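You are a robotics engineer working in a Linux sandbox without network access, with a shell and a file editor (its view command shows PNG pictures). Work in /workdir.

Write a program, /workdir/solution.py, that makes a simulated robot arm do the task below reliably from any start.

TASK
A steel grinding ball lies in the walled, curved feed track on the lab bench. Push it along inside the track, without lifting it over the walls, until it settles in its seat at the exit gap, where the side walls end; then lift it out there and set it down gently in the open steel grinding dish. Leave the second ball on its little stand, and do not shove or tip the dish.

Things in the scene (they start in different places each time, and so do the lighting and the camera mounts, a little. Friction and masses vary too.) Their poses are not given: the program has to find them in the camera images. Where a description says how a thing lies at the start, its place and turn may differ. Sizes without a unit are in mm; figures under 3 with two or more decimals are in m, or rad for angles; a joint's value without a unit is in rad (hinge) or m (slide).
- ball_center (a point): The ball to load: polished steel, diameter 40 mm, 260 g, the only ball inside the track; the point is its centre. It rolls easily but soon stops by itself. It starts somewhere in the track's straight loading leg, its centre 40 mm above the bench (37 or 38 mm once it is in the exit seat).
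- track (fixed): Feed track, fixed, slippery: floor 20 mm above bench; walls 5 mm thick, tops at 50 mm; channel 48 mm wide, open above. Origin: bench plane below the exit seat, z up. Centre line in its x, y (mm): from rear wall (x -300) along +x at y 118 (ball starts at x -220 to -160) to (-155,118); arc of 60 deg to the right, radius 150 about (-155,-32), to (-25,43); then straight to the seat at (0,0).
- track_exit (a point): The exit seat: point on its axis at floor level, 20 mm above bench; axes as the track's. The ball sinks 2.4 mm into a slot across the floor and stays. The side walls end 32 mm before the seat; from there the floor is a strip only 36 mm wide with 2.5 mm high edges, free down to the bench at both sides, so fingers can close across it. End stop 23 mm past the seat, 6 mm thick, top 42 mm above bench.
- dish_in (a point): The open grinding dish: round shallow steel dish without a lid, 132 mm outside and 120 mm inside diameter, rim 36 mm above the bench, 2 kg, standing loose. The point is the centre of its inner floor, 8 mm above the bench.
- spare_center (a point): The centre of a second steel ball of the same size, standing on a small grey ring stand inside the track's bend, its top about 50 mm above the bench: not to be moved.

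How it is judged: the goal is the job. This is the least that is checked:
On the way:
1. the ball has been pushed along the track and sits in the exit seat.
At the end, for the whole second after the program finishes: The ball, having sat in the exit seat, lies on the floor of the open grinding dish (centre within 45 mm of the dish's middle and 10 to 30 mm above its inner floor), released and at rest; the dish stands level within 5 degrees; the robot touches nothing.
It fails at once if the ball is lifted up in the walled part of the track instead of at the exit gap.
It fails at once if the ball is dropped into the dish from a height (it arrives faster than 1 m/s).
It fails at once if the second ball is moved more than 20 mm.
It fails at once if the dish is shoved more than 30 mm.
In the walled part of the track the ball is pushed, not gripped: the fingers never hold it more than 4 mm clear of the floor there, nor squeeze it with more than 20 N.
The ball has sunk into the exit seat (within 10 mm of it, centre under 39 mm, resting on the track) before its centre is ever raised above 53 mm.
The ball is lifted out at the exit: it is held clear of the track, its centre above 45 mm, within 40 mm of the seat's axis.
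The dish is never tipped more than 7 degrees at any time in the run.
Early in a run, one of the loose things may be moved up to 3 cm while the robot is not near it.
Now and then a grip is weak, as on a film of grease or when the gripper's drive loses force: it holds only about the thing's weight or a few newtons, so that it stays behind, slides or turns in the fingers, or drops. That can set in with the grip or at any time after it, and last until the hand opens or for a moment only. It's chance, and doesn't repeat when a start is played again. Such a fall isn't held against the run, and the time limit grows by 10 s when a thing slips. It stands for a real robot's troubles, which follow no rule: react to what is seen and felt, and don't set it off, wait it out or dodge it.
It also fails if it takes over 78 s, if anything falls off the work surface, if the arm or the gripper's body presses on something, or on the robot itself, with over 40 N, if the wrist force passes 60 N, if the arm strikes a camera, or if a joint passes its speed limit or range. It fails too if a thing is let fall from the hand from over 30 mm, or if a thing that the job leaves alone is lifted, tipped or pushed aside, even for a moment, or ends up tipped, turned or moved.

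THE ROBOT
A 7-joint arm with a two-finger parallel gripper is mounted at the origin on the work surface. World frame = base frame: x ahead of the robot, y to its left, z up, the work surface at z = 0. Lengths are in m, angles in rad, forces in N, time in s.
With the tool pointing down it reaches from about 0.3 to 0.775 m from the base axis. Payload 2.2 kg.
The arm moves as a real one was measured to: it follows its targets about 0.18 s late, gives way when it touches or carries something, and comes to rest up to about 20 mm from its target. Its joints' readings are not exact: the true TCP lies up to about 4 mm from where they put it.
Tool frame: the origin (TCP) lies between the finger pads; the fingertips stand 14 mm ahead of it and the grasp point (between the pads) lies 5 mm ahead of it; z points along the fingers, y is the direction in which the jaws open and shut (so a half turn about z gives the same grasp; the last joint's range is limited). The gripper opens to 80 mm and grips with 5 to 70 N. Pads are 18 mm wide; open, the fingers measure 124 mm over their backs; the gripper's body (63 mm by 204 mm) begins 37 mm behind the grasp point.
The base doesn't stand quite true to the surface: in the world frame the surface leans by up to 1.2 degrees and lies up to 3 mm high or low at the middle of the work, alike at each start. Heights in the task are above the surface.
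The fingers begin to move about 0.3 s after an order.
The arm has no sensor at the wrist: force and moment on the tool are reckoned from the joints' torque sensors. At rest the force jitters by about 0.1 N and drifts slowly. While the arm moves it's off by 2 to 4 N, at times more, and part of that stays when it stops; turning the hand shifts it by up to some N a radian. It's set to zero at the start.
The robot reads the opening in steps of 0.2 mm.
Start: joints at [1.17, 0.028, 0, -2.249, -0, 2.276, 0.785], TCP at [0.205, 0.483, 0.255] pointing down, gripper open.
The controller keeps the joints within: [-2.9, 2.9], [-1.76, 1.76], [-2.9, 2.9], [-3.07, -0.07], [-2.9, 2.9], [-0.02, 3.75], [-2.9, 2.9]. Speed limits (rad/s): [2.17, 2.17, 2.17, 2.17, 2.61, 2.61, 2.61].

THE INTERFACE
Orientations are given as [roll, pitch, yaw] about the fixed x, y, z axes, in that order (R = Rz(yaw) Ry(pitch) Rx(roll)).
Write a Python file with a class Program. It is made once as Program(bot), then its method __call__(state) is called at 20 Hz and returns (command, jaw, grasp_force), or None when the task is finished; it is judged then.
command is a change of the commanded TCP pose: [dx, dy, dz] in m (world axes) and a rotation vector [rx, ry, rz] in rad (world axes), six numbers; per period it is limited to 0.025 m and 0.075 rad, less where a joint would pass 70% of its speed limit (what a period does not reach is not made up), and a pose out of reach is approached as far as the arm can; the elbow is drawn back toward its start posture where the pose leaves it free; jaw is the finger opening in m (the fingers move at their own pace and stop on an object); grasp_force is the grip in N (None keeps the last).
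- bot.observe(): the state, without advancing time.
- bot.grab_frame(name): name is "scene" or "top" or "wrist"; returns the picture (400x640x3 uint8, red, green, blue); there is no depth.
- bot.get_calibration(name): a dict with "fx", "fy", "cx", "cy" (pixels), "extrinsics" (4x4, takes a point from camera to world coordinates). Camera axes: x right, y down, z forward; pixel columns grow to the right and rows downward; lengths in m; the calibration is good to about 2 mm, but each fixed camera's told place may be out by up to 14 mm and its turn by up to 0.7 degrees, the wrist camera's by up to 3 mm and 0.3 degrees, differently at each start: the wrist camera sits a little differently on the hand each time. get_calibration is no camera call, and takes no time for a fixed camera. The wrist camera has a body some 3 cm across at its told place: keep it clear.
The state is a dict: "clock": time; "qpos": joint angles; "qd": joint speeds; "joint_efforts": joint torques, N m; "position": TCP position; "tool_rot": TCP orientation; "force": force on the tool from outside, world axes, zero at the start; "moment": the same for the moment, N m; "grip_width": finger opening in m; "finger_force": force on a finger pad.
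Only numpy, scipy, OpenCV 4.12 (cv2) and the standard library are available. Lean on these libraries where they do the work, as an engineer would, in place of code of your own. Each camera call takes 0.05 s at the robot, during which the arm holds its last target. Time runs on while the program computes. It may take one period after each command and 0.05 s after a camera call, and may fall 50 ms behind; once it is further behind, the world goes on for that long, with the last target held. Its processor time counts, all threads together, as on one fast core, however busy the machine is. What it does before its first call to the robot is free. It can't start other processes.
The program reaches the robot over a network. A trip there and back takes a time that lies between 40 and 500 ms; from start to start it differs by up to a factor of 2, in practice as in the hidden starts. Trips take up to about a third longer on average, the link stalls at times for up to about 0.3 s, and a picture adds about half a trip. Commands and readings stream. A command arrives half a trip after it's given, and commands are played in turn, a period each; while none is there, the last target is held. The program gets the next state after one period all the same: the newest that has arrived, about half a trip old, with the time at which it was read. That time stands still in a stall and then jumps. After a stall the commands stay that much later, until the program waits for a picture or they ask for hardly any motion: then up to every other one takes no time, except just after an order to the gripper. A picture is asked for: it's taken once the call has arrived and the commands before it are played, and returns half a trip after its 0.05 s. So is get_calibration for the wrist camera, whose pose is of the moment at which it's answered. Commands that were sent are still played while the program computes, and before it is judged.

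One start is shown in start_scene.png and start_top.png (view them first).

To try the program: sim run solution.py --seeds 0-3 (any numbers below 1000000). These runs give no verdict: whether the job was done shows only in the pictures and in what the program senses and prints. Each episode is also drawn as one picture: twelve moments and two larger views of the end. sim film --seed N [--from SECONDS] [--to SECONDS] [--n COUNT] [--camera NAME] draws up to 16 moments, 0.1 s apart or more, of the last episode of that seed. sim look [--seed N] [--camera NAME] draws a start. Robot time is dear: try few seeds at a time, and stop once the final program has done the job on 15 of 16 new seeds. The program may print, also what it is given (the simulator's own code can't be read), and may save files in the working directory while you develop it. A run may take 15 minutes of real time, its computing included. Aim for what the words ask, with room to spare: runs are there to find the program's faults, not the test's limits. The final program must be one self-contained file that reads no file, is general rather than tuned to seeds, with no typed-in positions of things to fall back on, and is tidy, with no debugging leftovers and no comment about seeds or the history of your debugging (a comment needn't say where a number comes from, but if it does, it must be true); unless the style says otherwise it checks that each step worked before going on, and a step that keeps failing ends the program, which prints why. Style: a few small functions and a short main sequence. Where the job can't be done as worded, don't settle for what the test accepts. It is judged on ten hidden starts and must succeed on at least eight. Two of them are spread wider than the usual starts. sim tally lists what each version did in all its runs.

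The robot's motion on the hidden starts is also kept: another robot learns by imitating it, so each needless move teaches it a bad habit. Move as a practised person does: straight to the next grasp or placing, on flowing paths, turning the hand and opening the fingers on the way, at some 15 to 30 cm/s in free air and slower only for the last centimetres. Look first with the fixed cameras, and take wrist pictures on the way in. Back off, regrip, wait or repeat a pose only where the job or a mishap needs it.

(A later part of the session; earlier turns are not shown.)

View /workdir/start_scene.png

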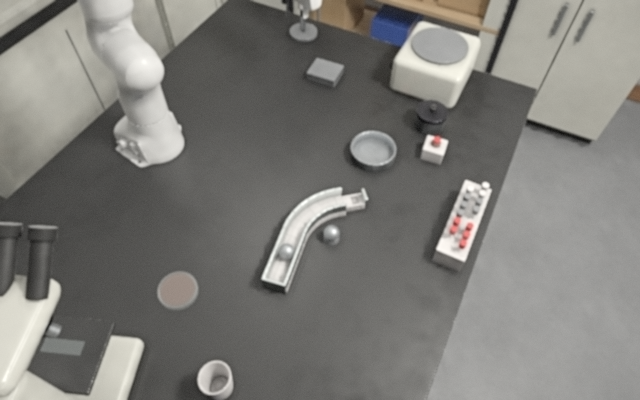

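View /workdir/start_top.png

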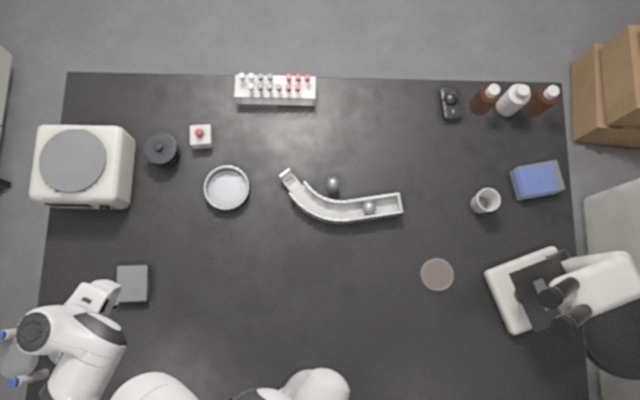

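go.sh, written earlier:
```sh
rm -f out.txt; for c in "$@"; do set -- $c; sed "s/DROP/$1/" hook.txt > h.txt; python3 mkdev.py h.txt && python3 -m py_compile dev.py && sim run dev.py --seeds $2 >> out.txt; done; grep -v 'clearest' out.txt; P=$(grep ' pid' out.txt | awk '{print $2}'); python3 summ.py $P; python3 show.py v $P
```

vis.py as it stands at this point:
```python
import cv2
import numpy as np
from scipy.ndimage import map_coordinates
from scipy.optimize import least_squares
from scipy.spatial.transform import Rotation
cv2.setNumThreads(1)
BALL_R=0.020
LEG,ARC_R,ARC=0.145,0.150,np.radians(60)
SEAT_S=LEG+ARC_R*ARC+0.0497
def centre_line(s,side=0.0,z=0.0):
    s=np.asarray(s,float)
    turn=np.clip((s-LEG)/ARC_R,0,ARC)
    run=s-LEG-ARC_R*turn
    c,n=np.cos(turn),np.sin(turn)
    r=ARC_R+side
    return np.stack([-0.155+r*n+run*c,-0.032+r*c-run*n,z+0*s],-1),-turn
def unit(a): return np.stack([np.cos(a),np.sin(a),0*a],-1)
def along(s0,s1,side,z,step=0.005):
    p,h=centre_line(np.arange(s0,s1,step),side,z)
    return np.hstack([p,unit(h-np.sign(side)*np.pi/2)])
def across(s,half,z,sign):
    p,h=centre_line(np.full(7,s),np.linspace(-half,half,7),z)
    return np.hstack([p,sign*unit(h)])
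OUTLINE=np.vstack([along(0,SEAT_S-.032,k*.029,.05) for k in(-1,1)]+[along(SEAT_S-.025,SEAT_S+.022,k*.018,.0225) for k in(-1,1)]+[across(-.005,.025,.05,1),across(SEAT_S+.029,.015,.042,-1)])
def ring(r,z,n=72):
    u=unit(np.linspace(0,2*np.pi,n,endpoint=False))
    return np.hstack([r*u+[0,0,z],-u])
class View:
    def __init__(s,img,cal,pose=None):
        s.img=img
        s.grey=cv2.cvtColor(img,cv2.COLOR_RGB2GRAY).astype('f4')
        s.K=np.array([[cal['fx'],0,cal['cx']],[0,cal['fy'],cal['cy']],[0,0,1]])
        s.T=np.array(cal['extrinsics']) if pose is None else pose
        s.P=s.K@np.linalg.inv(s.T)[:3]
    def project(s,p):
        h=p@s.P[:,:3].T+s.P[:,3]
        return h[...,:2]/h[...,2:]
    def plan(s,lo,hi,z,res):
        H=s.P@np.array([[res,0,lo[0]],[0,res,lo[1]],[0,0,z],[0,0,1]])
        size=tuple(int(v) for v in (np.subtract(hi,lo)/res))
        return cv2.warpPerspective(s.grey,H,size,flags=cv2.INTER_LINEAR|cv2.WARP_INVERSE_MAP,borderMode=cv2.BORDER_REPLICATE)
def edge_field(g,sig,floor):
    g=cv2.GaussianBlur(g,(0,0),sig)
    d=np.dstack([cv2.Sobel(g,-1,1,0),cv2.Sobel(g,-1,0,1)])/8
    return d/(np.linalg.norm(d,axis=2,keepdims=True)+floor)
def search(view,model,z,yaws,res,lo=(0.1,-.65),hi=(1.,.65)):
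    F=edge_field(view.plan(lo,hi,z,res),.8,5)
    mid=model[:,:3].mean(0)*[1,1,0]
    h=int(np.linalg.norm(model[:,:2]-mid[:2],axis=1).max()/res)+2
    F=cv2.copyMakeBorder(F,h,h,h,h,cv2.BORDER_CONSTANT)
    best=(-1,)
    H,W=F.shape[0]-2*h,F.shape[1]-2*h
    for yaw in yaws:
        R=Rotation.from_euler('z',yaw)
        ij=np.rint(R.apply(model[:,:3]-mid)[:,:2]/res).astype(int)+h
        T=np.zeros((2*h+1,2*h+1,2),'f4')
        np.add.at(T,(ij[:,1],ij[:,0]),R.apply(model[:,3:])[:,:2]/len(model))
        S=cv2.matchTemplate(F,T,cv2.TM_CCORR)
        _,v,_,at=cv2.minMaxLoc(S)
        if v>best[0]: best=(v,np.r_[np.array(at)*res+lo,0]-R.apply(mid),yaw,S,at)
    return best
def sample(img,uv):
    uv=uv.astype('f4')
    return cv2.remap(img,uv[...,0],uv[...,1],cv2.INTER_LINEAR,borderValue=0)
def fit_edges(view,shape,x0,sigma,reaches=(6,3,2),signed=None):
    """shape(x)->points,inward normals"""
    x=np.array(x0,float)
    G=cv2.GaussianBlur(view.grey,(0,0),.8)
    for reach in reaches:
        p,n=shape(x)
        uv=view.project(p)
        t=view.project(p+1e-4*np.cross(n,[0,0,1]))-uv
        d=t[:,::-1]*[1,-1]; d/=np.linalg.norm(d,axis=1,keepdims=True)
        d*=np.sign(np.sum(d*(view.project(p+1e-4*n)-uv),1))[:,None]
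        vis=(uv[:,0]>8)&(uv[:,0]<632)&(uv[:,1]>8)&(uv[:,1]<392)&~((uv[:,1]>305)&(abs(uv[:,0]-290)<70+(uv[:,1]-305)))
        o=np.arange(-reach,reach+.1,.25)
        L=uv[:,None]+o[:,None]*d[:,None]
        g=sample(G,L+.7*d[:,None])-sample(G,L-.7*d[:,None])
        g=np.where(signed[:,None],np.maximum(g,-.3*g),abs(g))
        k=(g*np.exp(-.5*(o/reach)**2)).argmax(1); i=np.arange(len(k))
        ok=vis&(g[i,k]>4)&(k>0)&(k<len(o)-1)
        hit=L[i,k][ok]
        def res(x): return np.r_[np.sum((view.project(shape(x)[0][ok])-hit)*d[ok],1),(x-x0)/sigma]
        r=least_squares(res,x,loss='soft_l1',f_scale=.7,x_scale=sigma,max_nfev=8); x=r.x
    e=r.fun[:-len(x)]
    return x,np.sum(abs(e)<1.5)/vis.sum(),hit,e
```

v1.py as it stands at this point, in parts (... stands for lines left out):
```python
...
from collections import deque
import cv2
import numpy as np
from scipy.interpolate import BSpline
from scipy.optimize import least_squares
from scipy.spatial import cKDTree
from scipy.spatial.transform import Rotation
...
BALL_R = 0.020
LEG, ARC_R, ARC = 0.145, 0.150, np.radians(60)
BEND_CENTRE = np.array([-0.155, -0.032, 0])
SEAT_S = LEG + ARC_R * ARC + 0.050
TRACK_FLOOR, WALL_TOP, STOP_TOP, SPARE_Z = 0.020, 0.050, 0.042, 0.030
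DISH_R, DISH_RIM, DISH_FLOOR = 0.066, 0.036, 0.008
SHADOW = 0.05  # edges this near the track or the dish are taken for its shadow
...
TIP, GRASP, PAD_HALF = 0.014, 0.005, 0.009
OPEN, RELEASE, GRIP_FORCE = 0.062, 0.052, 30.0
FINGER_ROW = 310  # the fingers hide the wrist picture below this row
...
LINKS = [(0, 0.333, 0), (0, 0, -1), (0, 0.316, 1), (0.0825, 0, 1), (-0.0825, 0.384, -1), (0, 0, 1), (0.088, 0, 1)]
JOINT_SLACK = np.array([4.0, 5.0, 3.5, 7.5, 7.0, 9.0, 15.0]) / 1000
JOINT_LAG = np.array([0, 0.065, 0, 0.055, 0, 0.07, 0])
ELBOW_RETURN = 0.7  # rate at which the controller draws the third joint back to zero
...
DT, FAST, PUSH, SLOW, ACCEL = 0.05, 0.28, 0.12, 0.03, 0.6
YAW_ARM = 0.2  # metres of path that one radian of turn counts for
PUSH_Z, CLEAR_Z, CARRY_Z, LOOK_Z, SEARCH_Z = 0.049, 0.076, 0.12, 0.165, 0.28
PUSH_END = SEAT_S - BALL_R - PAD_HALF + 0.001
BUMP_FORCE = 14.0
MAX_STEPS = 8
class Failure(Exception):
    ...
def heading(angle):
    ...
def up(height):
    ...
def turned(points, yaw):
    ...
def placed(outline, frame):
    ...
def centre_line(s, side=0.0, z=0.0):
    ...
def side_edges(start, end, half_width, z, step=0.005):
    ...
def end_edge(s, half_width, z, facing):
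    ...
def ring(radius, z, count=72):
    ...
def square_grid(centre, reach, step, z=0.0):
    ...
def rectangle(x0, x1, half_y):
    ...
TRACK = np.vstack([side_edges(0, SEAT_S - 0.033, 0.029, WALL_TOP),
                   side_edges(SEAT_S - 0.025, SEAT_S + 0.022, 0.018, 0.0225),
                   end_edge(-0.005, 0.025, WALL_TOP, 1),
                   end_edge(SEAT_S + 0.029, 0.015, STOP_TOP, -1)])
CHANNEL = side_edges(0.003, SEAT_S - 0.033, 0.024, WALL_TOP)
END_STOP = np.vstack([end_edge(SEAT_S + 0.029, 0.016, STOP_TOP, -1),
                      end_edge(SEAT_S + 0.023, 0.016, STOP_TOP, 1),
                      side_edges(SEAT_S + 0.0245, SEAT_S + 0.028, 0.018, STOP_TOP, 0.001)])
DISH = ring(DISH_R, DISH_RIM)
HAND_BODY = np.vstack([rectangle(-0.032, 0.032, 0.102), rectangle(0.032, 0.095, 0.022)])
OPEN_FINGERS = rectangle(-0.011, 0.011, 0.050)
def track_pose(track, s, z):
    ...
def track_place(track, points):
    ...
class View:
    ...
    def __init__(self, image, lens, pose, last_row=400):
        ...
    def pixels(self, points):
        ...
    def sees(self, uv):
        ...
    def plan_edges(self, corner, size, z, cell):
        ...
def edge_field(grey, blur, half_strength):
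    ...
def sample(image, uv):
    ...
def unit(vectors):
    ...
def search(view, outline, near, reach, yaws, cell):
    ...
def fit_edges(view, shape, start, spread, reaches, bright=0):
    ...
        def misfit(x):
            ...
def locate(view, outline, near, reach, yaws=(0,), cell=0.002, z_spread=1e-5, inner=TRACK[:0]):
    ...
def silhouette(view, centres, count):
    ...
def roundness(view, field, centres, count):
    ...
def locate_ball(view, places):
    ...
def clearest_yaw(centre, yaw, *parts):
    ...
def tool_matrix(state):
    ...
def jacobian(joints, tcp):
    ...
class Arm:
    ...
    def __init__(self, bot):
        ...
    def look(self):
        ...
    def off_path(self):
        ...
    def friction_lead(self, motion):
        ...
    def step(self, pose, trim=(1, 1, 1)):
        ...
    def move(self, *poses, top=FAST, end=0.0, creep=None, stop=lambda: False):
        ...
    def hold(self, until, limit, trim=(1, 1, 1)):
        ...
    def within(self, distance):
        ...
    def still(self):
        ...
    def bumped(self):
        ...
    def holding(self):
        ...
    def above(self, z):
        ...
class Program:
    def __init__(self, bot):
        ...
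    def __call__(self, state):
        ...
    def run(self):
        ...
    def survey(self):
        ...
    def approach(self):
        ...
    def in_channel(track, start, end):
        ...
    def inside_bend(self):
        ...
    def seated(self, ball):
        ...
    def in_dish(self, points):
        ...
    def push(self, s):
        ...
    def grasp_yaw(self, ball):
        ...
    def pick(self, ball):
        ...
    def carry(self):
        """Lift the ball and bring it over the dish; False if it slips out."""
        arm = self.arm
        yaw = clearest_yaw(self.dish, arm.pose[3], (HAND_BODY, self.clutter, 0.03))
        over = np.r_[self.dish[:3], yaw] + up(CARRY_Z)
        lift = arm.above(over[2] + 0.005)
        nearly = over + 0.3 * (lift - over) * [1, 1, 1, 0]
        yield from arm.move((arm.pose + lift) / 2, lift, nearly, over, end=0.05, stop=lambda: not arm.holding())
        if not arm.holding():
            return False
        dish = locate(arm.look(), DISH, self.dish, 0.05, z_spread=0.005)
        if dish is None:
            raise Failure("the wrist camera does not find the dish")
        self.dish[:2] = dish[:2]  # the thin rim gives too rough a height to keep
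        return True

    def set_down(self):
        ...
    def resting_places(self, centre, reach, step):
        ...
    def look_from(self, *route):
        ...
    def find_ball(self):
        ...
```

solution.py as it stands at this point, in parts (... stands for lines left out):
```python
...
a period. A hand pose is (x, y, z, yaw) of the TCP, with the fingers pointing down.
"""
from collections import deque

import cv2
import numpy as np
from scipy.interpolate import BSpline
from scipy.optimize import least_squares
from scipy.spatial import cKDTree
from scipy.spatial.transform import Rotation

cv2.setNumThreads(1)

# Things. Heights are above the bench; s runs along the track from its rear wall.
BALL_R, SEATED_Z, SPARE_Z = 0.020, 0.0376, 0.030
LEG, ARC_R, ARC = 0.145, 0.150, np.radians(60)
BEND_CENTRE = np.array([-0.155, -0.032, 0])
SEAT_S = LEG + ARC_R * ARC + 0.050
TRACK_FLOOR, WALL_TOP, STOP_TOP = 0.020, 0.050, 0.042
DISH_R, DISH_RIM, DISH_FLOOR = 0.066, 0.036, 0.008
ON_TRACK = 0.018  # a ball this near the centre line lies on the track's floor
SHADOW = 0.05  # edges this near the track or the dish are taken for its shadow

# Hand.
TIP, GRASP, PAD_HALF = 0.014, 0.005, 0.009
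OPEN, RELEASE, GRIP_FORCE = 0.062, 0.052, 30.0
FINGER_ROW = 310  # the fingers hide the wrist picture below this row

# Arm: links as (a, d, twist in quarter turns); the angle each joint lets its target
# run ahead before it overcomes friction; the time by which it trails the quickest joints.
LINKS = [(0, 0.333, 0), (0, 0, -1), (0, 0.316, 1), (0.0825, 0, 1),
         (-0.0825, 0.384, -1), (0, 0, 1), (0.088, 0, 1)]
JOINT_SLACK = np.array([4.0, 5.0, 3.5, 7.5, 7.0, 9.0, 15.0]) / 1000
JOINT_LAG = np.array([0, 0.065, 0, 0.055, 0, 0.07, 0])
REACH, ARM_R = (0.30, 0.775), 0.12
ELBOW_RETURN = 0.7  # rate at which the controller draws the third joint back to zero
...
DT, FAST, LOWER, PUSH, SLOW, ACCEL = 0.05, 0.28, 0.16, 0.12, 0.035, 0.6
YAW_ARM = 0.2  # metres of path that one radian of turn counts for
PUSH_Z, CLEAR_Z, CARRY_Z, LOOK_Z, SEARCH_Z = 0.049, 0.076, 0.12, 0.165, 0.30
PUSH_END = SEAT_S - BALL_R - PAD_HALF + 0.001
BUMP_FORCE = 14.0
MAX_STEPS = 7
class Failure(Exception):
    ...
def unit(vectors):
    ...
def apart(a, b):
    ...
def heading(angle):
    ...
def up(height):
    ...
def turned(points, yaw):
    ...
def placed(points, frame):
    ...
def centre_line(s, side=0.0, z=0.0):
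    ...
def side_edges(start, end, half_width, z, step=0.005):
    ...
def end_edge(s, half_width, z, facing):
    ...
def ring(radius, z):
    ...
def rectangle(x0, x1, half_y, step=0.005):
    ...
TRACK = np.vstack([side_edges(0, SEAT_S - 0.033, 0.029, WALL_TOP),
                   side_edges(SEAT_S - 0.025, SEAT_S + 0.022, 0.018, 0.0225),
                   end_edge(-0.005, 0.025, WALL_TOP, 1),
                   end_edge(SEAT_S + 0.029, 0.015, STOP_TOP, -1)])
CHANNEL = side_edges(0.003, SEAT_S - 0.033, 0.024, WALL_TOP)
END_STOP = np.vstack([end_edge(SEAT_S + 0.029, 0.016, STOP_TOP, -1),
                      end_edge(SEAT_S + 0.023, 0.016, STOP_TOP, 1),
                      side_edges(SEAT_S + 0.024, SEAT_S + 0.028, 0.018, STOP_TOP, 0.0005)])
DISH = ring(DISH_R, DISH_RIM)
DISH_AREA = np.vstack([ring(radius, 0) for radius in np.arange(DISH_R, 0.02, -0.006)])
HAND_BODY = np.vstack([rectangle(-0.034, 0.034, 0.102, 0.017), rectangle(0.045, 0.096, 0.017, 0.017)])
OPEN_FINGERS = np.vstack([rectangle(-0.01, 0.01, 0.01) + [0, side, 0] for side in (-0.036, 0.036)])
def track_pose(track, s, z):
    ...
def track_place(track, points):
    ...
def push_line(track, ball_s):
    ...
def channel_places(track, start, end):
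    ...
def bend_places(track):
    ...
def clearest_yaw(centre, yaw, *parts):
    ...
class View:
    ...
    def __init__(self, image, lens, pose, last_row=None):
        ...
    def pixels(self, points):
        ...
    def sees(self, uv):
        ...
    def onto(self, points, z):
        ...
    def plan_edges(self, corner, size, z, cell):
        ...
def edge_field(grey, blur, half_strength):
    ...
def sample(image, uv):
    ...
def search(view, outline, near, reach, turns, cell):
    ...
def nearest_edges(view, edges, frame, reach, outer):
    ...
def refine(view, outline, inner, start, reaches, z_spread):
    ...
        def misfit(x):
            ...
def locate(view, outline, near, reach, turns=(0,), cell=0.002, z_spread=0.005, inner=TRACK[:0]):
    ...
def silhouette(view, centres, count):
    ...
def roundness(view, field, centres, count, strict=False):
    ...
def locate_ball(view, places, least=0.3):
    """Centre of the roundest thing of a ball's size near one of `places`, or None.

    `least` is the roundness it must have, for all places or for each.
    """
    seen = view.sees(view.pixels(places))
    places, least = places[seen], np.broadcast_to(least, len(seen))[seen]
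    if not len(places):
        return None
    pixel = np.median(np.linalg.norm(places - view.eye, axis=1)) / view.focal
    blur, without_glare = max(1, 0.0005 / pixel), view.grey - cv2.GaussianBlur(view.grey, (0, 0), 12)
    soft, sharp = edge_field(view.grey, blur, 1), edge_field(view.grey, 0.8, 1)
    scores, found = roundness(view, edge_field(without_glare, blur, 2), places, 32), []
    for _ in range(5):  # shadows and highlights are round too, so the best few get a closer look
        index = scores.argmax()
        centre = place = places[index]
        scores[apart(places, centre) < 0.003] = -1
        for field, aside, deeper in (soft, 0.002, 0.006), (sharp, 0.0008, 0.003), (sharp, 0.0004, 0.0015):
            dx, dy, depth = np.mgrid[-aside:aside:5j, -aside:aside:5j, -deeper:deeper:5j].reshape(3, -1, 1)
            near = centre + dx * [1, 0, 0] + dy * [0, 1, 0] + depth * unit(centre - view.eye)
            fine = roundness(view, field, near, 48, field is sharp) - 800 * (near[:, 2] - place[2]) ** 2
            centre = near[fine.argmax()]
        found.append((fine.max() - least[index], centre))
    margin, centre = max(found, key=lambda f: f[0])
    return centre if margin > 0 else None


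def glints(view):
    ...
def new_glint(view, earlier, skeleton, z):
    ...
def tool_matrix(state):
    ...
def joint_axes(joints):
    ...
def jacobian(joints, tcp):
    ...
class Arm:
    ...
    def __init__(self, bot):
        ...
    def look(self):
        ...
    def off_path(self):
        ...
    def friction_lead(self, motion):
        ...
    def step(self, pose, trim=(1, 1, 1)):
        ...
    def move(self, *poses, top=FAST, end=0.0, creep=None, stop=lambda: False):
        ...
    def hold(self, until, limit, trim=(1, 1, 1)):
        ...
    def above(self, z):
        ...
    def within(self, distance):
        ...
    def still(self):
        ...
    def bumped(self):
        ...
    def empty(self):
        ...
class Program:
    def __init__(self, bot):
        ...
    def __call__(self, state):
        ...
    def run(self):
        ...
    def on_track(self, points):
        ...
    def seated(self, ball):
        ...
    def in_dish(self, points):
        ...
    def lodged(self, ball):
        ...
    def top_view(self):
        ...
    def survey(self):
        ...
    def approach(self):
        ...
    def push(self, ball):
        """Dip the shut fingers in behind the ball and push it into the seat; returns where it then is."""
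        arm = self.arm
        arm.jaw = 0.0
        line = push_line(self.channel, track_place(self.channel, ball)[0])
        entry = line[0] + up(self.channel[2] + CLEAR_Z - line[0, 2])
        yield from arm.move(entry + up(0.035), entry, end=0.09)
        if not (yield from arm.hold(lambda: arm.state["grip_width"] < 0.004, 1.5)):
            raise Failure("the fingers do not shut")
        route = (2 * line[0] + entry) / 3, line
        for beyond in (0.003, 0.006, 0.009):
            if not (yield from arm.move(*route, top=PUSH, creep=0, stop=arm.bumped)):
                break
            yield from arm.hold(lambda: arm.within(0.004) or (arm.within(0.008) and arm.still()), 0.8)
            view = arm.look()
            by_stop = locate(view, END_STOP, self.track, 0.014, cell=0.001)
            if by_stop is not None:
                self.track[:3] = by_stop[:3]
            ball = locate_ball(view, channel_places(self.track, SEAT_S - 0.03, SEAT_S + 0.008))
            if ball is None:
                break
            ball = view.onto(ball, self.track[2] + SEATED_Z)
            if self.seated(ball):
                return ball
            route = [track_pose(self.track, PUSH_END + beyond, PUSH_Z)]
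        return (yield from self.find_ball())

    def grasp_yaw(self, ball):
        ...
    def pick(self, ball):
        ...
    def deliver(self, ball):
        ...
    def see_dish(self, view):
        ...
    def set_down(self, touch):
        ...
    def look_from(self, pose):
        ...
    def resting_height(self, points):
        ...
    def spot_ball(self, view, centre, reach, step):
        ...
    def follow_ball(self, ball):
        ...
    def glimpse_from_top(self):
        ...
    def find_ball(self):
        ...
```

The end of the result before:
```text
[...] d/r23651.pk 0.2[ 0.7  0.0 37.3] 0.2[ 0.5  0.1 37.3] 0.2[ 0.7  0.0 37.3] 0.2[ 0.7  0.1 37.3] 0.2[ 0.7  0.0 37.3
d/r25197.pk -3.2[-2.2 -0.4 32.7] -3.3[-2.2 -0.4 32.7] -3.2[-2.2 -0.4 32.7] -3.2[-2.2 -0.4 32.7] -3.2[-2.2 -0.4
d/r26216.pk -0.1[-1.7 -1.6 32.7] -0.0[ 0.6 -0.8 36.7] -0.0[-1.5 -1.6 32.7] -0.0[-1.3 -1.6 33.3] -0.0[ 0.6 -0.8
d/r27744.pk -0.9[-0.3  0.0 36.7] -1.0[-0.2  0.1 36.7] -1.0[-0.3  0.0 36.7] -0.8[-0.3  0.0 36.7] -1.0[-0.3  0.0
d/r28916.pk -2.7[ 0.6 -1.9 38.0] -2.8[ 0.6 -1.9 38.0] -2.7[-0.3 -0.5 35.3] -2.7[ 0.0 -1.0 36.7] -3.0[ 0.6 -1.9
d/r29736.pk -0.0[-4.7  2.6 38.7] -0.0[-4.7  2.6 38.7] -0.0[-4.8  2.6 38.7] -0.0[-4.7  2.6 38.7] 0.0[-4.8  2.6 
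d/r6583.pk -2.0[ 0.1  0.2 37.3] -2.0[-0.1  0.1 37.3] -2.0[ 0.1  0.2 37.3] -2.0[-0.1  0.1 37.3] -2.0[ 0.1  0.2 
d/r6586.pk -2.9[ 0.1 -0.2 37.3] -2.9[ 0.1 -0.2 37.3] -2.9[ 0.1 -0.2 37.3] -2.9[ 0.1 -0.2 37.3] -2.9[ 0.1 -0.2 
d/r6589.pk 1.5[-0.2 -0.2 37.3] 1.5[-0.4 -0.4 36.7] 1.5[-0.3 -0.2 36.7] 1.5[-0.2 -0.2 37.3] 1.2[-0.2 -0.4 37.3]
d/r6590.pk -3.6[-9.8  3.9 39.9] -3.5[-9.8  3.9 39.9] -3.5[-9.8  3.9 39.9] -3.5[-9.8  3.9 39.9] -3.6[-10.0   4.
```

```bash
cd /workdir; python3 - <<'E'
import pickle,glob,time
from solution import *
DS=pickle.load(open('d/ds.pk','rb')); NEG={15,23,32,*range(42,51)}
for pid in (26216,25197,27744):
  for name,d,a,k,r in pickle.load(open(f'd/r{pid}.pk','rb'))['views']:
    if name=='locate_ball' and k.get('least')==.38 and r is not None: DS.append((d,None,r))
o=[]
for i,(d,pl,c) in enumerate(DS):
    v=View.__new__(View); v.__dict__=d
    hp=v.grey-cv2.GaussianBlur(v.grey,(0,0),12); uv=v.pixels(silhouette(v,c,24)); m=np.zeros(hp.shape,'u1'); cv2.fillPoly(m,[np.rint(uv).astype(int)],1)
    o.append('%d%s:%.1f'%(i,'N'*(i in NEG),hp[m>0].std()))
print(*o)
E
```

```text
0:24.2 1:17.3 2:28.3 3:27.8 4:17.7 5:25.9 6:23.5 7:13.6 8:19.7 9:20.6 10:20.9 11:20.7 12:25.5 13:23.6 14:11.9 15N:6.4 16:33.9 17:25.0 18:26.3 19:20.1 20:30.3 21:31.2 22:20.1 23N:23.6 24:41.8 25:31.8 26:31.4 27:35.2 28:22.9 29:23.6 30:26.6 31:14.5 32N:1.8 33:34.5 34:23.9 35:25.6 36:27.9 37:24.4 38:16.3 39:23.5 40:33.2 41:21.3 42N:17.3 43N:33.2 44N:49.8 45N:39.7 46N:49.0 47N:44.5 48N:47.7 49N:32.3 50N:56.3 51:30.0 52:18.5 53:33.5 54:23.7 55:11.4 56:19.1 57:28.0 58:12.8 59:23.0 60:26.8 61:10.2 62:21.3 63:24.7 64:17.1 65:22.5 66:22.9 67:27.7 68:23.9 69:1.9 70:2.1 71:24.9 72:2.0 73:2.4 74:24.6 75:1.9 76:2.2 77:24.0 78:2.0 79:2.1 80:24.2 81:23.0 82:23.4 83:23.3 84:21.7 85:22.2 86:22.3 87:22.8 88:23.8 89:24.4 90:24.8 91:24.4 92:24.6 93:24.3
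```

```bash
cd /workdir; python3 - <<'E'
s=open('solution.py').read()
def rep(a,b):
    global s
    assert s.count(a)==1,a
    s=s.replace(a,b)
a=s.index("    seen = view.sees(view.pixels(places))\n    places, least"); b=s.index("    for _ in range(5):  # shadows")
s=s[:a]+'''    pixel = (view.eye[2] - np.median(places[:, 2])) / view.focal
    detail = view.grey - cv2.GaussianBlur(view.grey, (0, 0), 12)  # glare is round, but has none
    contrast = np.sqrt(cv2.blur(detail ** 2, (round(1.4 * BALL_R / pixel),) * 2))
    uv = view.pixels(places)
    keep = view.sees(uv) & (map_coordinates(contrast, uv.T[::-1], order=0) > 4)
    places, least = places[keep], np.broadcast_to(least, len(keep))[keep]
    if not len(places):
        return None
    blur = max(1, 0.0005 / pixel)
    soft, sharp = edge_field(view.grey, blur, 1), edge_field(view.grey, 0.8, 1)
    scores, found = roundness(view, edge_field(detail, blur, 2), places, 32), []
'''+s[b:]
rep("from scipy.optimize","from scipy.ndimage import map_coordinates\nfrom scipy.optimize")
rep("""            ball = view.onto(ball, self.track[2] + SEATED_Z)
            if self.seated(ball):
                return ball
""","""            ball = view.onto(ball, self.track[2] + SEATED_Z)
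            if self.seated(ball):  # it may still be rolling the last millimetres to the seat's middle
                return ball if by_stop is None else self.track[:3] + [0, 0, SEATED_Z]
""")
open('solution.py','w').write(s)
E
python3 - <<'E' && bash go.sh "6 102" "5 104" "8 105" "28 106" | grep -v ' locate \|locate_ball \[' 
import pickle,glob,time
from solution import *
DS=pickle.load(open('d/ds.pk','rb')); NEG={15,23,32,*range(42,51)}
for i,(d,pl,c) in enumerate(DS):
    v=View.__new__(View); v.__dict__=d
    x=locate_ball(v,pl,.3 if len(pl)<1500 else np.where(pl[:,2]<pl[:,2].min()+.001,.32,.4) if np.ptp(pl[:,2])>.001 else .32)
    if (x is None)!=(i in NEG) or (x is not None and np.linalg.norm(v.onto(x,c[2])-c)>.003): print(i,x,c)
E
```

```text
32 [0.58741069 0.19199005 0.0176897 ] [0.58680516 0.1920145  0.01710007]
43 [0.53536225 0.01783031 0.0163015 ] [0.53800274 0.02035654 0.02029741]
64 None [ 0.69382567 -0.07716442  0.0359331 ]
seed 102: ran (27.42 s, 0.62 s of it while the program computed)
  peaks (forces smoothed over 0.04 s; joint_speed as a share of its limit): {'wrist_N': 4.03, 'joint_speed': 0.46}
  printed:
    0.03 approach 
    3.15 push [ 0.4302 -0.0796  0.0354] 
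    7.13 pick [0.5882 0.0707 0.0344] 
    9.08 deliver [0.5882 0.0707 0.0344] 
    10.03 find_ball 
      11.35 locate_ball None 0.036
      12.76 locate_ball None 0.064
    17.02 pick [0.1404 0.3304 0.0168] 
    19.88 deliver [0.1404 0.3304 0.0168] 
    22.50 set_down [0.6447 0.2598 0.0331 0.2871] 
    24.65 find_ball 
    Done: the ball lies in the dish.
    pid 30703
seed 102 drawn, picture: /workdir/pics/film_33_102.png
1 run
seed 104: ran (27.07 s, 0.7 s of it while the program computed)
  peaks (forces smoothed over 0.04 s; joint_speed as a share of its limit): {'wrist_N': 6.36, 'joint_speed': 0.53}
  printed:
    0.03 approach 
    2.97 push [ 0.5008 -0.027   0.0361] 
    7.03 pick [0.6788 0.126  0.0376] 
    8.97 deliver [0.6788 0.126  0.0376] 
    9.93 find_ball 
      11.24 locate_ball None 0.048
      12.67 locate_ball None 0.076
    16.94 pick [ 0.729  -0.2813  0.02  ] 
    19.59 deliver [ 0.729  -0.2813  0.02  ] 
    22.53 set_down [0.5753 0.2633 0.0348 0.1882] 
    24.28 find_ball 
    Done: the ball lies in the dish.
    pid 31609
seed 104 drawn, picture: /workdir/pics/film_34_104.png
1 run
seed 105: ran (22.32 s, 0.53 s of it while the program computed)
  peaks (forces smoothed over 0.04 s; joint_speed as a share of its limit): {'wrist_N': 5.59, 'joint_speed': 0.54}
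  printed:
    0.03 approach 
    3.02 push [ 0.5424 -0.0203  0.0348] 
    7.12 pick [0.6813 0.1658 0.0367] 
    9.03 deliver [0.6813 0.1658 0.0367] 
    10.07 find_ball 
    13.32 pick [0.624  0.2339 0.0191] 
    16.21 deliver [0.624  0.2339 0.0191] 
    17.53 set_down [0.5654 0.3039 0.0364 2.8326] 
    19.43 find_ball 
    Done: the ball lies in the dish.
    pid 32515
seed 105 drawn, picture: /workdir/pics/film_35_105.png
1 run
seed 106: ran (14.52 s, 0.39 s of it while the program computed)
  peaks (forces smoothed over 0.04 s; joint_speed as a share of its limit): {'wrist_N': 11.65, 'joint_speed': 0.36}
  printed:
    0.04 approach 
    3.74 push [ 0.5175 -0.1367  0.0312] 
    7.47 pick [0.6591 0.0177 0.0348] 
    9.57 deliver [0.6591 0.0177 0.0348] 
    11.17 set_down [0.5387 0.2295 0.0286 0.8173] 
    11.72 find_ball 
    Done: the ball lies in the dish.
    pid 1147
seed 106 drawn, picture: /workdir/pics/film_36_106.png
1 run
30703 push 3.8s xy5.2 z1.7 F4 pad0.4 | pick 2.1s xy5.1 z5.0 F3 | deliver 0.9s xy5.4 z0.6 F6 w36.1 | find_ball 6.8s xy0.0 z0.0 F5 | pick 2.9s xy2.1 z4.0 F4 | deliver 2.4s xy5.5 z1.9 F6 w38.6 | set_down 2.2s xy7.2 z0.4 F6 | find_ball 1.2s xy7.2 z0.1 F4
31609 push 4.0s xy4.6 z2.6 F4 pad0.4 | pick 2.0s xy5.4 z2.5 F5 | deliver 0.9s xy4.9 z0.6 F7 w32.2 | find_ball 6.8s xy0.0 z0.0 F4 | pick 2.7s xy7.1 z0.0 F4 | deliver 2.7s xy6.1 z0.2 F8 w38.6 | set_down 1.9s xy8.9 z2.6 F9 | find_ball 1.2s xy4.5 z5.0 F3
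32515 push 4.1s xy6.6 z3.8 F6 pad0.5 | pick 2.0s xy5.4 z2.1 F5 | deliver 1.0s xy5.6 z0.6 F8 w36.1 | find_ball 3.1s xy0.0 z0.0 F4 | pick 3.0s xy7.3 z3.8 F7 | deliver 1.1s xy3.8 z1.9 F8 w38.8 | set_down 2.0s xy7.9 z0.7 F15 | find_ball 1.3s xy3.7 z2.0 F8
1147 push 3.9s xy5.2 z4.7 F5 pad1.1 | pick 2.2s xy4.6 z2.9 F4 | deliver 1.4s xy5.8 z0.5 F8 w38.8 | set_down 0.6s xy0.0 z0.0 F5 | find_ball 1.2s xy7.1 z2.8 F17
```

```bash
cd /workdir; python3 - <<'E'
s=open('solution.py').read()
a="""    contrast = np.sqrt(cv2.blur(detail ** 2, (round(1.4 * BALL_R / pixel),) * 2))
    uv = view.pixels(places)
    keep = view.sees(uv) & (map_coordinates(contrast, uv.T[::-1], order=0) > 4)
"""
assert a in s
s=s.replace(a,"""    patch, uv = (round(1.4 * BALL_R / pixel),) * 2, view.pixels(places)
    variance = cv2.blur(detail ** 2, patch) - cv2.blur(detail, patch) ** 2
    keep = view.sees(uv) & (map_coordinates(variance, uv.T[::-1], order=0) > 4 ** 2)
""")
open('solution.py','w').write(s)
import pickle
from solution import *
DS=pickle.load(open('d/ds.pk','rb')); NEG={15,23,32,*range(42,51)}
for i,(d,pl,c) in enumerate(DS):
    v=View.__new__(View); v.__dict__=d
    x=locate_ball(v,pl,.3 if len(pl)<1500 else np.where(pl[:,2]<pl[:,2].min()+.001,.32,.4) if np.ptp(pl[:,2])>.001 else .32)
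    if (x is None)!=(i in NEG) or (x is not None and np.linalg.norm(v.onto(x,c[2])-c)>.003): print(i,x,c)
E
wc -l solution.py; awk 'length>115{print FILENAME": "FNR": "length}' solution.py; sed -n '/^def roundness/,/^# ---.*motion/p;/^class Program/,$p' solution.py
```

```text
43 [0.53536225 0.01783031 0.0163015 ] [0.53800274 0.02035654 0.02029741]
64 None [ 0.69382567 -0.07716442  0.0359331 ]
745 solution.py
solution.py: 693: 117
def roundness(view, field, centres, count, strict=False):
    """How well the picture's edges follow the outline of a ball at each of `centres`."""
    scores = []
    for chunk in np.array_split(centres, len(centres) // 4000 + 1):
        uv = view.pixels(silhouette(view, chunk, count))
        out, edge = unit(uv - uv.mean(1, keepdims=True)), sample(field, uv)
        across = abs(edge[..., 0] * out[..., 0] + edge[..., 1] * out[..., 1])
        along = abs(edge[..., 0] * out[..., 1] - edge[..., 1] * out[..., 0])
        agree = np.maximum(across - 1.5 * along, -0.2) if strict else across - along
        seen = view.sees(uv)
        scores.append(np.sum(agree * seen, 1) / np.maximum(seen.sum(1), 0.8 * count))
    return np.concatenate(scores)


def locate_ball(view, places, least=0.3):
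    """Centre of the roundest thing of a ball's size near one of `places`, or None.

    `least` is the roundness it must have, for all places or for each.
    """
    pixel = (view.eye[2] - np.median(places[:, 2])) / view.focal
    detail = view.grey - cv2.GaussianBlur(view.grey, (0, 0), 12)  # glare is round, but has none
    patch, uv = (round(1.4 * BALL_R / pixel),) * 2, view.pixels(places)
    variance = cv2.blur(detail ** 2, patch) - cv2.blur(detail, patch) ** 2
    keep = view.sees(uv) & (map_coordinates(variance, uv.T[::-1], order=0) > 4 ** 2)
    places, least = places[keep], np.broadcast_to(least, len(keep))[keep]
    if not len(places):
        return None
    blur = max(1, 0.0005 / pixel)
    soft, sharp = edge_field(view.grey, blur, 1), edge_field(view.grey, 0.8, 1)
    scores, found = roundness(view, edge_field(detail, blur, 2), places, 32), []
    for _ in range(5):  # shadows and highlights are round too, so the best few get a closer look
        index = scores.argmax()
        centre = place = places[index]
        scores[apart(places, centre) < 0.003] = -1
        for field, aside, deeper in (soft, 0.002, 0.006), (sharp, 0.0008, 0.003), (sharp, 0.0004, 0.0015):
            dx, dy, depth = np.mgrid[-aside:aside:5j, -aside:aside:5j, -deeper:deeper:5j].reshape(3, -1, 1)
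            near = centre + dx * [1, 0, 0] + dy * [0, 1, 0] + depth * unit(centre - view.eye)
            fine = roundness(view, field, near, 48, field is sharp) - 800 * (near[:, 2] - place[2]) ** 2
            centre = near[fine.argmax()]
        found.append((fine.max() - least[index], centre))
    margin, centre = max(found, key=lambda f: f[0])
    return centre if margin > 0 else None


def glints(view):
    """How much each pixel looks like a small bright spot, as the light makes on a ball."""
    grey = cv2.GaussianBlur(view.grey, (0, 0), 2)
    xx, xy, yy = (cv2.Sobel(grey, -1, 2 - k, k, scale=1 / 4) for k in range(3))
    return -(xx + yy) / 2 - cv2.magnitude((xx - yy) / 2, xy)


def new_glint(view, earlier, skeleton, z):
    """The point at height `z` that glints now but did not earlier, off the arm; or None."""
    fresh = glints(view) - cv2.dilate(glints(earlier), np.ones((5, 5))).clip(0)
    for points in np.linspace(skeleton[:-1], skeleton[1:], 8):
        for point, uv in zip(points, view.pixels(points)):
            cv2.circle(fresh, np.rint(uv).astype(int), int(ARM_R * view.focal / (view.eye[2] - point[2])), 0, -1)
    places = rectangle(-0.1, REACH[1], REACH[1], 0.002) + [0, 0, z]
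    places = places[np.linalg.norm(places, axis=1) < REACH[1]]
    uv = np.rint(view.pixels(places)).astype(int)
    seen = view.sees(uv)
    scores = fresh[uv[seen, 1], uv[seen, 0]]
    return places[seen][scores.argmax()] if scores.max() > 2.5 else None


# ---------------------------------------------------------------- motion
class Program:
    def __init__(self, bot):
        self.bot, self.arm = bot, Arm(bot)
        self.first_view = self.track = self.channel = self.dish = self.spare = self.clutter = None
        self.job = self.run()

    def __call__(self, state):
        self.arm.state = state
        try:
            return next(self.job, None)
        except Failure as reason:
            print(f"Stopped: {reason}.")
            return None

    def run(self):
        """Do whichever step the ball's place calls for, until it lies in the dish."""
        self.survey()
        ball = yield from self.approach()
        has_sat = False
        for _ in range(MAX_STEPS):
            has_sat |= self.seated(ball)
            if self.on_track(ball) and not self.seated(ball):
                ball = yield from self.push(ball)
            elif not has_sat:
                raise Failure("the ball left the track before it sat in the seat")
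            else:
                if (yield from self.pick(ball)):
                    yield from self.deliver(ball)
                ball = yield from self.find_ball()
                if self.in_dish(ball):
                    print("Done: the ball lies in the dish.")
                    return
        raise Failure(f"the ball is not in the dish after {MAX_STEPS} pushes and grasps")

    def on_track(self, points):
        return track_place(self.track, points)[1] < ON_TRACK

    def seated(self, ball):
        return self.on_track(ball) and abs(track_place(self.track, ball)[0] - SEAT_S) < 0.006

    def in_dish(self, points):
        return apart(points, self.dish) < DISH_R - 0.01

    def lodged(self, ball):
        return self.in_dish(ball) or self.seated(ball)

    def top_view(self):
        lens = self.bot.get_calibration("top")
        return View(self.bot.grab_frame("top"), lens, np.array(lens["extrinsics"]))

    def survey(self):
        """Find the track, the dish and the clutter around them in the top picture."""
        view = self.first_view = self.top_view()
        ahead, reach = np.array([0.5, 0, 0, 0]), 0.55  # the arm's working area
        self.track = locate(view, TRACK, ahead, reach, np.arange(0, 360, 6), cell=0.006, z_spread=1e-5)
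        self.dish = locate(view, DISH, ahead, reach, cell=0.003, z_spread=1e-5)
        if self.track is None or self.dish is None:
            raise Failure("the top picture does not show both the track and the dish")
        self.track[3] = (self.track[3] + np.pi) % (2 * np.pi) - np.pi
        corner, cell = ahead[:2] - 0.7, 0.004
        edges = np.linalg.norm(view.plan_edges(corner, 1.4, 0, cell), axis=2)
        points = np.argwhere(edges.T > 0.55) * cell + corner
        self.clutter = points[(track_place(self.track, points)[1] > 0.029 + SHADOW)
                              & (apart(points, self.dish) > DISH_R + SHADOW)]

    def approach(self):
        """Fly in over the loading leg, shutting the fingers; refine the layout and find the ball."""
        arm = self.arm
        arm.jaw = 0.0
        route = track_pose(self.track, 0.17, LOOK_Z + 0.05), track_pose(self.track, 0.10, LOOK_Z)
        yield from arm.move(*route, end=0.06)
        for _ in range(3):
            view = arm.look()
            seen = locate(view, TRACK, self.track, 0.04, (-3, 0, 3), inner=CHANNEL)
            ball = None if seen is None else locate_ball(view, channel_places(seen, BALL_R, LEG + 0.06))
            if ball is not None:
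                break
            yield from arm.move(arm.pose + up(0.03))
        else:
            raise Failure("the wrist camera does not find the track with the ball in its loading leg")
        spare = locate_ball(view, bend_places(seen))
        self.spare = bend_places(seen) if spare is None else spare[None]
        # The top camera knows the track's turn better than the joints know the hand's.
        twist, hand = self.track[3] - seen[3], arm.state["position"]
        arm.mount[:3] = turned(arm.mount[:3].T, -twist).T
        shift = np.r_[hand + turned(seen[:3] - hand, twist) - self.track[:3], 0]
        self.track, self.dish, self.clutter = self.track + shift, self.dish + shift, self.clutter + shift[:2]
        self.channel = self.track.copy()  # for pushing; `track` is later matched to the exit
        return hand + turned(ball - hand, twist)

    def push(self, ball):
        """Dip the shut fingers in behind the ball and push it into the seat; returns where it then is."""
        arm = self.arm
        arm.jaw = 0.0
        line = push_line(self.channel, track_place(self.channel, ball)[0])
        entry = line[0] + up(self.channel[2] + CLEAR_Z - line[0, 2])
        yield from arm.move(entry + up(0.035), entry, end=0.09)
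        if not (yield from arm.hold(lambda: arm.state["grip_width"] < 0.004, 1.5)):
            raise Failure("the fingers do not shut")
        route = (2 * line[0] + entry) / 3, line
        for beyond in (0.003, 0.006, 0.009):
            if not (yield from arm.move(*route, top=PUSH, creep=0, stop=arm.bumped)):
                break
            yield from arm.hold(lambda: arm.within(0.004) or (arm.within(0.008) and arm.still()), 0.8)
            view = arm.look()
            by_stop = locate(view, END_STOP, self.track, 0.014, cell=0.001)
            if by_stop is not None:
                self.track[:3] = by_stop[:3]
            ball = locate_ball(view, channel_places(self.track, SEAT_S - 0.03, SEAT_S + 0.008))
            if ball is None:
                break
            ball = view.onto(ball, self.track[2] + SEATED_Z)
            if self.seated(ball):  # it may still be rolling the last millimetres to the seat's middle
                return ball if by_stop is None else self.track[:3] + [0, 0, SEATED_Z]
            route = [track_pose(self.track, PUSH_END + beyond, PUSH_Z)]
        return (yield from self.find_ball())

    def grasp_yaw(self, ball):
        """Jaws across the track; elsewhere wherever the fingers and the hand have room."""
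        if self.on_track(ball):
            return track_pose(self.track, track_place(self.track, ball)[0], 0)[3]
        low = np.vstack([placed(TRACK, self.track)[:, :2], placed(DISH_AREA, self.dish)[:, :2], self.clutter])
        return clearest_yaw(ball, self.arm.pose[3], (HAND_BODY, self.clutter, 0.02, 1),
                            (OPEN_FINGERS, low, 0.015, 5), (OPEN_FINGERS, self.spare, BALL_R + 0.02, 10))

    def pick(self, ball):
        """Open the fingers on the way, come down over the ball and grip it; False if that fails."""
        arm = self.arm
        seated = self.seated(ball)  # there the heights are known best
        grip = np.r_[ball, self.grasp_yaw(ball)] + up(GRASP - (0.002 if seated else 0))
        over = grip + up(self.track[2] + CLEAR_Z - grip[2])
        if arm.pose[2] < over[2] - 0.01:  # the fingers must leave the channel before they spread
            yield from arm.move(arm.above(over[2] - 0.02), end=0.09)
            arm.jaw = OPEN
            yield from arm.move(arm.above(over[2] + 0.003), over + up(0.005), over - up(0.005), top=0.09, end=0.06)
            yield from arm.hold(lambda: arm.state["grip_width"] > 0.005, 1.0)
        else:
            arm.jaw = OPEN
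            yield from arm.hold(lambda: arm.state["grip_width"] > 0.02, 1.0)
            yield from arm.move(over + up(0.02), over, top=LOWER, end=0.06)
        if not (yield from arm.move(grip, creep=0 if seated else 0.035, stop=arm.bumped)):
            return False
        if not (yield from arm.hold(lambda: arm.within(0.005), 1.5)):
            return False
        arm.jaw = 0.0
        yield from arm.hold(lambda: arm.state["finger_force"] > GRIP_FORCE / 2, 1.2)
        if arm.empty():
            arm.jaw = OPEN
            yield from arm.hold(lambda: arm.state["grip_width"] > OPEN - 0.005, 1.2)
            return False
        return True

    def deliver(self, ball):
        """Lift the ball from where it was gripped and set it in the dish; gives up if it slips out."""
        arm = self.arm
        hang = arm.state["position"][2] - ball[2]
        yaw = clearest_yaw(self.dish, arm.pose[3], (HAND_BODY, self.clutter, 0.03, 1))
        over = np.r_[self.dish[:3], yaw] + up(CARRY_Z)
        lift = arm.above(over[2] + 0.005)
        if self.seated(ball):  # lean away from the end stop
            lift[:3] -= 0.01 * heading(lift[3])
        nearly = over + 0.3 * (lift - over) * [1, 1, 1, 0]
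        if not (yield from arm.move((arm.pose + lift) / 2, lift, nearly, over, end=0.05, stop=arm.empty)):
            arm.jaw = OPEN
            return
        dish = self.see_dish(arm.look())
        if dish is None:
            dish = self.see_dish((yield from self.look_from(over + up(0.04))))
        if dish is None:
            raise Failure("the wrist camera does not find the dish")
        floor = np.r_[dish[:2], (dish[2] + self.dish[2]) / 2 + DISH_FLOOR]  # both heights are rough
        yaw = clearest_yaw(self.dish, yaw, (HAND_BODY, self.clutter, 0.012, 1))
        yield from self.set_down(np.r_[floor, yaw] + up(BALL_R + hang))

    def see_dish(self, view):
        """The dish's frame if it shows in `view`; its place on the bench is kept."""
        dish = locate(view, DISH, self.dish, 0.05)
        if dish is not None:
            self.dish[:2] = dish[:2]
        return dish

    def set_down(self, touch):
        """Lower the ball until the floor, expected at `touch`, holds the hand back; then let go."""
        arm = self.arm
        route = touch + up(0.055), touch + up(0.025), touch - up(0.006)
        for _ in range(4):
            yield from arm.move(*route, top=LOWER, creep=0.018, stop=lambda: arm.bumped() or arm.empty())
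            if arm.empty():
                arm.jaw = RELEASE
                return
            yield from arm.hold(arm.still, 0.6, trim=(1, 1, 0))
            if arm.state["position"][2] > arm.pose[2] + 0.004:
                break
            route = [arm.pose - up(0.005)]
        else:
            raise Failure("the ball does not touch the dish's floor")
        if arm.state["position"][2] > touch[2] + 0.022:
            raise Failure("the hand is blocked above the dish's floor")
        arm.jaw = RELEASE
        if not (yield from arm.hold(lambda: arm.state["grip_width"] > RELEASE - 0.008, 1.5, trim=(0, 0, 0))):
            raise Failure("the fingers do not open")

    def look_from(self, pose):
        """Go to `pose`, arching over the clutter if it is far, and take a wrist picture at rest."""
        arm, radius = self.arm, np.hypot(*pose[:2])
        pose = np.r_[pose[:2] * np.clip(radius, *REACH) / radius, pose[2:]]
        arch = [np.r_[end[:2], SEARCH_Z, end[3]] for end in (arm.pose, pose)] if apart(pose, arm.pose) > 0.15 else []
        yield from arm.move(*arch, pose)
        yield from arm.hold(lambda: arm.within(0.01) and arm.still(), 0.6)
        return arm.look()

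    def resting_height(self, points):
        """Height of the centre of a ball that lies at `points`."""
        heights = DISH_FLOOR + BALL_R, SEATED_Z
        return self.track[2] + np.select([self.in_dish(points), self.on_track(points)], heights, BALL_R)

    def spot_ball(self, view, centre, reach, step):
        """The ball wherever it lies around `centre`, but not the spare one; or None."""
        places = rectangle(-reach, reach, reach, step) + [centre[0], centre[1], 0]
        places = places[cKDTree(self.spare[:, :2]).query(places[:, :2])[0] > 0.035]
        places[:, 2] = self.resting_height(places)
        on_bench = places[:, 2] < self.track[2] + BALL_R + 0.001  # it shows only faintly there
        ball = locate_ball(view, places, np.where(on_bench, 0.32, 0.4))
        return None if ball is None else view.onto(ball, self.resting_height(ball))

    def follow_ball(self, ball):
        """Look from low over where the ball is thought to be, until it is seen at rest; or None."""
        for _ in range(3):
            yaw = self.grasp_yaw(ball)  # the camera sits ahead of the fingers: bring it over the ball
            view = yield from self.look_from(np.r_[(ball - 0.05 * heading(yaw))[:2], self.track[2] + CARRY_Z, yaw])
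            self.see_dish(view)
            ball, expected = self.spot_ball(view, ball, 0.08, 0.002), ball
            if ball is None or self.lodged(ball) or apart(ball, expected) < 0.012:
                return ball
        return None

    def glimpse_from_top(self):
        skeleton = np.vstack([[0, 0, 0], joint_axes(self.arm.state["qpos"])[1], self.arm.state["position"]])
        return new_glint(self.top_view(), self.first_view, skeleton, self.track[2] + 2 * BALL_R)

    def find_ball(self):
        """Rise and look for the ball below the hand; failing that, from high over the likely places."""
        here = np.r_[self.arm.state["position"][:2], self.track[2] + CARRY_Z, self.arm.pose[3]]
        view = yield from self.look_from(here)
        self.see_dish(view)
        ball = self.spot_ball(view, here, 0.08, 0.002)
        if ball is not None and not self.lodged(ball):
            ball = yield from self.follow_ball(ball)
        for place in here, track_pose(self.track, LEG - 0.04, 0), self.dish, here:
            if ball is not None:
                break
            view = yield from self.look_from(np.r_[place[:2], SEARCH_Z, here[3]])
            self.see_dish(view)
            for glimpse in self.glimpse_from_top(), self.spot_ball(view, place, 0.33, 0.003):
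                if ball is None and glimpse is not None:
                    ball = yield from self.follow_ball(glimpse)
        if ball is None:
            raise Failure("the ball is lost")
        return ball
```

```bash
cd /workdir; python3 - <<'E'
s=open('solution.py').read()
def rep(a,b):
    global s
    assert s.count(a)==1,a
    s=s.replace(a,b)
rep("""                if (yield from self.pick(ball)):
                    yield from self.deliver(ball)
                ball = yield from self.find_ball()
                if self.in_dish(ball):
""","""                delivered = (yield from self.pick(ball)) and (yield from self.deliver(ball))
                ball = yield from self.find_ball()
                if self.in_dish(ball):
                    if not delivered or apart(ball, self.dish) > 0.015:
                        yield from self.await_rest(ball)
""")
rep("gives up if it slips out.","False if it slips out.")
rep("""            arm.jaw = OPEN
            return
""","""            arm.jaw = OPEN
            return False
""")
rep("        yield from self.set_down(np.r_[floor, yaw] + up(BALL_R + hang))","        return (yield from self.set_down(np.r_[floor, yaw] + up(BALL_R + hang)))")
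rep("""                arm.jaw = RELEASE
                return
""","""                arm.jaw = RELEASE
                return False
""")
rep("""            raise Failure("the fingers do not open")
""","""            raise Failure("the fingers do not open")
        return True
""")
rep("0.062, 0.052, 30.0","0.062, 0.056, 30.0")
rep("> RELEASE - 0.008, 1.5","> RELEASE - 0.012, 1.5")
rep("""        arch = [np.r_[end[:2], SEARCH_Z, end[3]] for end in (arm.pose, pose)] if apart(pose, arm.pose) > 0.15 else []
        yield from arm.move(*arch, pose)
""","""        arch = [np.r_[end[:2], SEARCH_Z, end[3]] for end in (arm.pose, pose)]
        yield from arm.move(*(arch if apart(pose, arm.pose) > 0.15 else []), pose)
""")
s+='''
    def await_rest(self, ball):
        """Watch a ball that fell or rolled in the dish until it has stopped."""
        for _ in range(15):
            yield from self.arm.hold(lambda: False, 0.4, trim=(0, 0, 0))
            ball, before = self.spot_ball(self.arm.look(), self.dish, DISH_R, 0.002), ball
            if ball is not None and before is not None and apart(ball, before) < 0.001:
                return
        raise Failure("the ball is not seen at rest in the dish")
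'''
open('solution.py','w').write(s)
E
python3 -m py_compile solution.py && bash go.sh "26 106" | grep -v ' locate ' && sim run solution.py --seeds 2000-2003
```

```text
seed 106: ran (14.55 s, 0.44 s of it while the program computed)
  peaks (forces smoothed over 0.04 s; joint_speed as a share of its limit): {'wrist_N': 4.6, 'joint_speed': 0.36}
  printed:
    0.04 approach 
      3.74 locate_ball [ 0.5184 -0.1333  0.0331] 0.028
      3.74 locate_ball [ 0.6224 -0.1246  0.021 ] 0.024
    3.74 push [ 0.5177 -0.1332  0.0331] 
      7.45 locate_ball [0.6551 0.0144 0.0286] 0.024
    7.45 pick [0.6589 0.018  0.0349] 
    9.41 deliver [0.6589 0.018  0.0349] 
    11.05 set_down [0.5391 0.2287 0.0296 0.8173] 
    11.40 find_ball 
      12.54 locate_ball [0.5225 0.2396 0.028 ] 0.060
      13.16 locate_ball [0.5231 0.2399 0.0287] 0.044
    Done: the ball lies in the dish.
    pid 1926
seed 106 drawn, picture: /workdir/pics/film_37_106.png
1 run
1926 push 3.9s xy4.7 z4.5 F5 pad0.7 | pick 2.0s xy5.1 z1.7 F4 | deliver 1.4s xy5.5 z0.5 F8 w38.8 | set_down 0.4s xy0.0 z0.0 F4 | find_ball 1.6s xy0.0 z0.0 F3
seed 2000: ran (15.52 s, 0.38 s of it while the program computed)
  peaks (forces smoothed over 0.04 s; joint_speed as a share of its limit): {'wrist_N': 6.51, 'joint_speed': 0.38}
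  printed:
    Done: the ball lies in the dish.
seed 2001: ran (18.1 s, 0.41 s of it while the program computed)
  peaks (forces smoothed over 0.04 s; joint_speed as a share of its limit): {'wrist_N': 4.65, 'joint_speed': 0.46}
  printed:
    Done: the ball lies in the dish.
seed 2002: ran (15.42 s, 0.43 s of it while the program computed)
  peaks (forces smoothed over 0.04 s; joint_speed as a share of its limit): {'wrist_N': 5.56, 'joint_speed': 0.31}
  printed:
    Done: the ball lies in the dish.
seed 2003: ran (16.32 s, 0.38 s of it while the program computed)
  peaks (forces smoothed over 0.04 s; joint_speed as a share of its limit): {'wrist_N': 6.31, 'joint_speed': 0.42}
  printed:
    Done: the ball lies in the dish.
seed 2000 drawn, picture: /workdir/pics/film_41_2000.png
seed 2001 drawn, picture: /workdir/pics/film_41_2001.png
seed 2002 drawn, picture: /workdir/pics/film_41_2002.png
seed 2003 drawn, picture: /workdir/pics/film_41_2003.png
4 run
```

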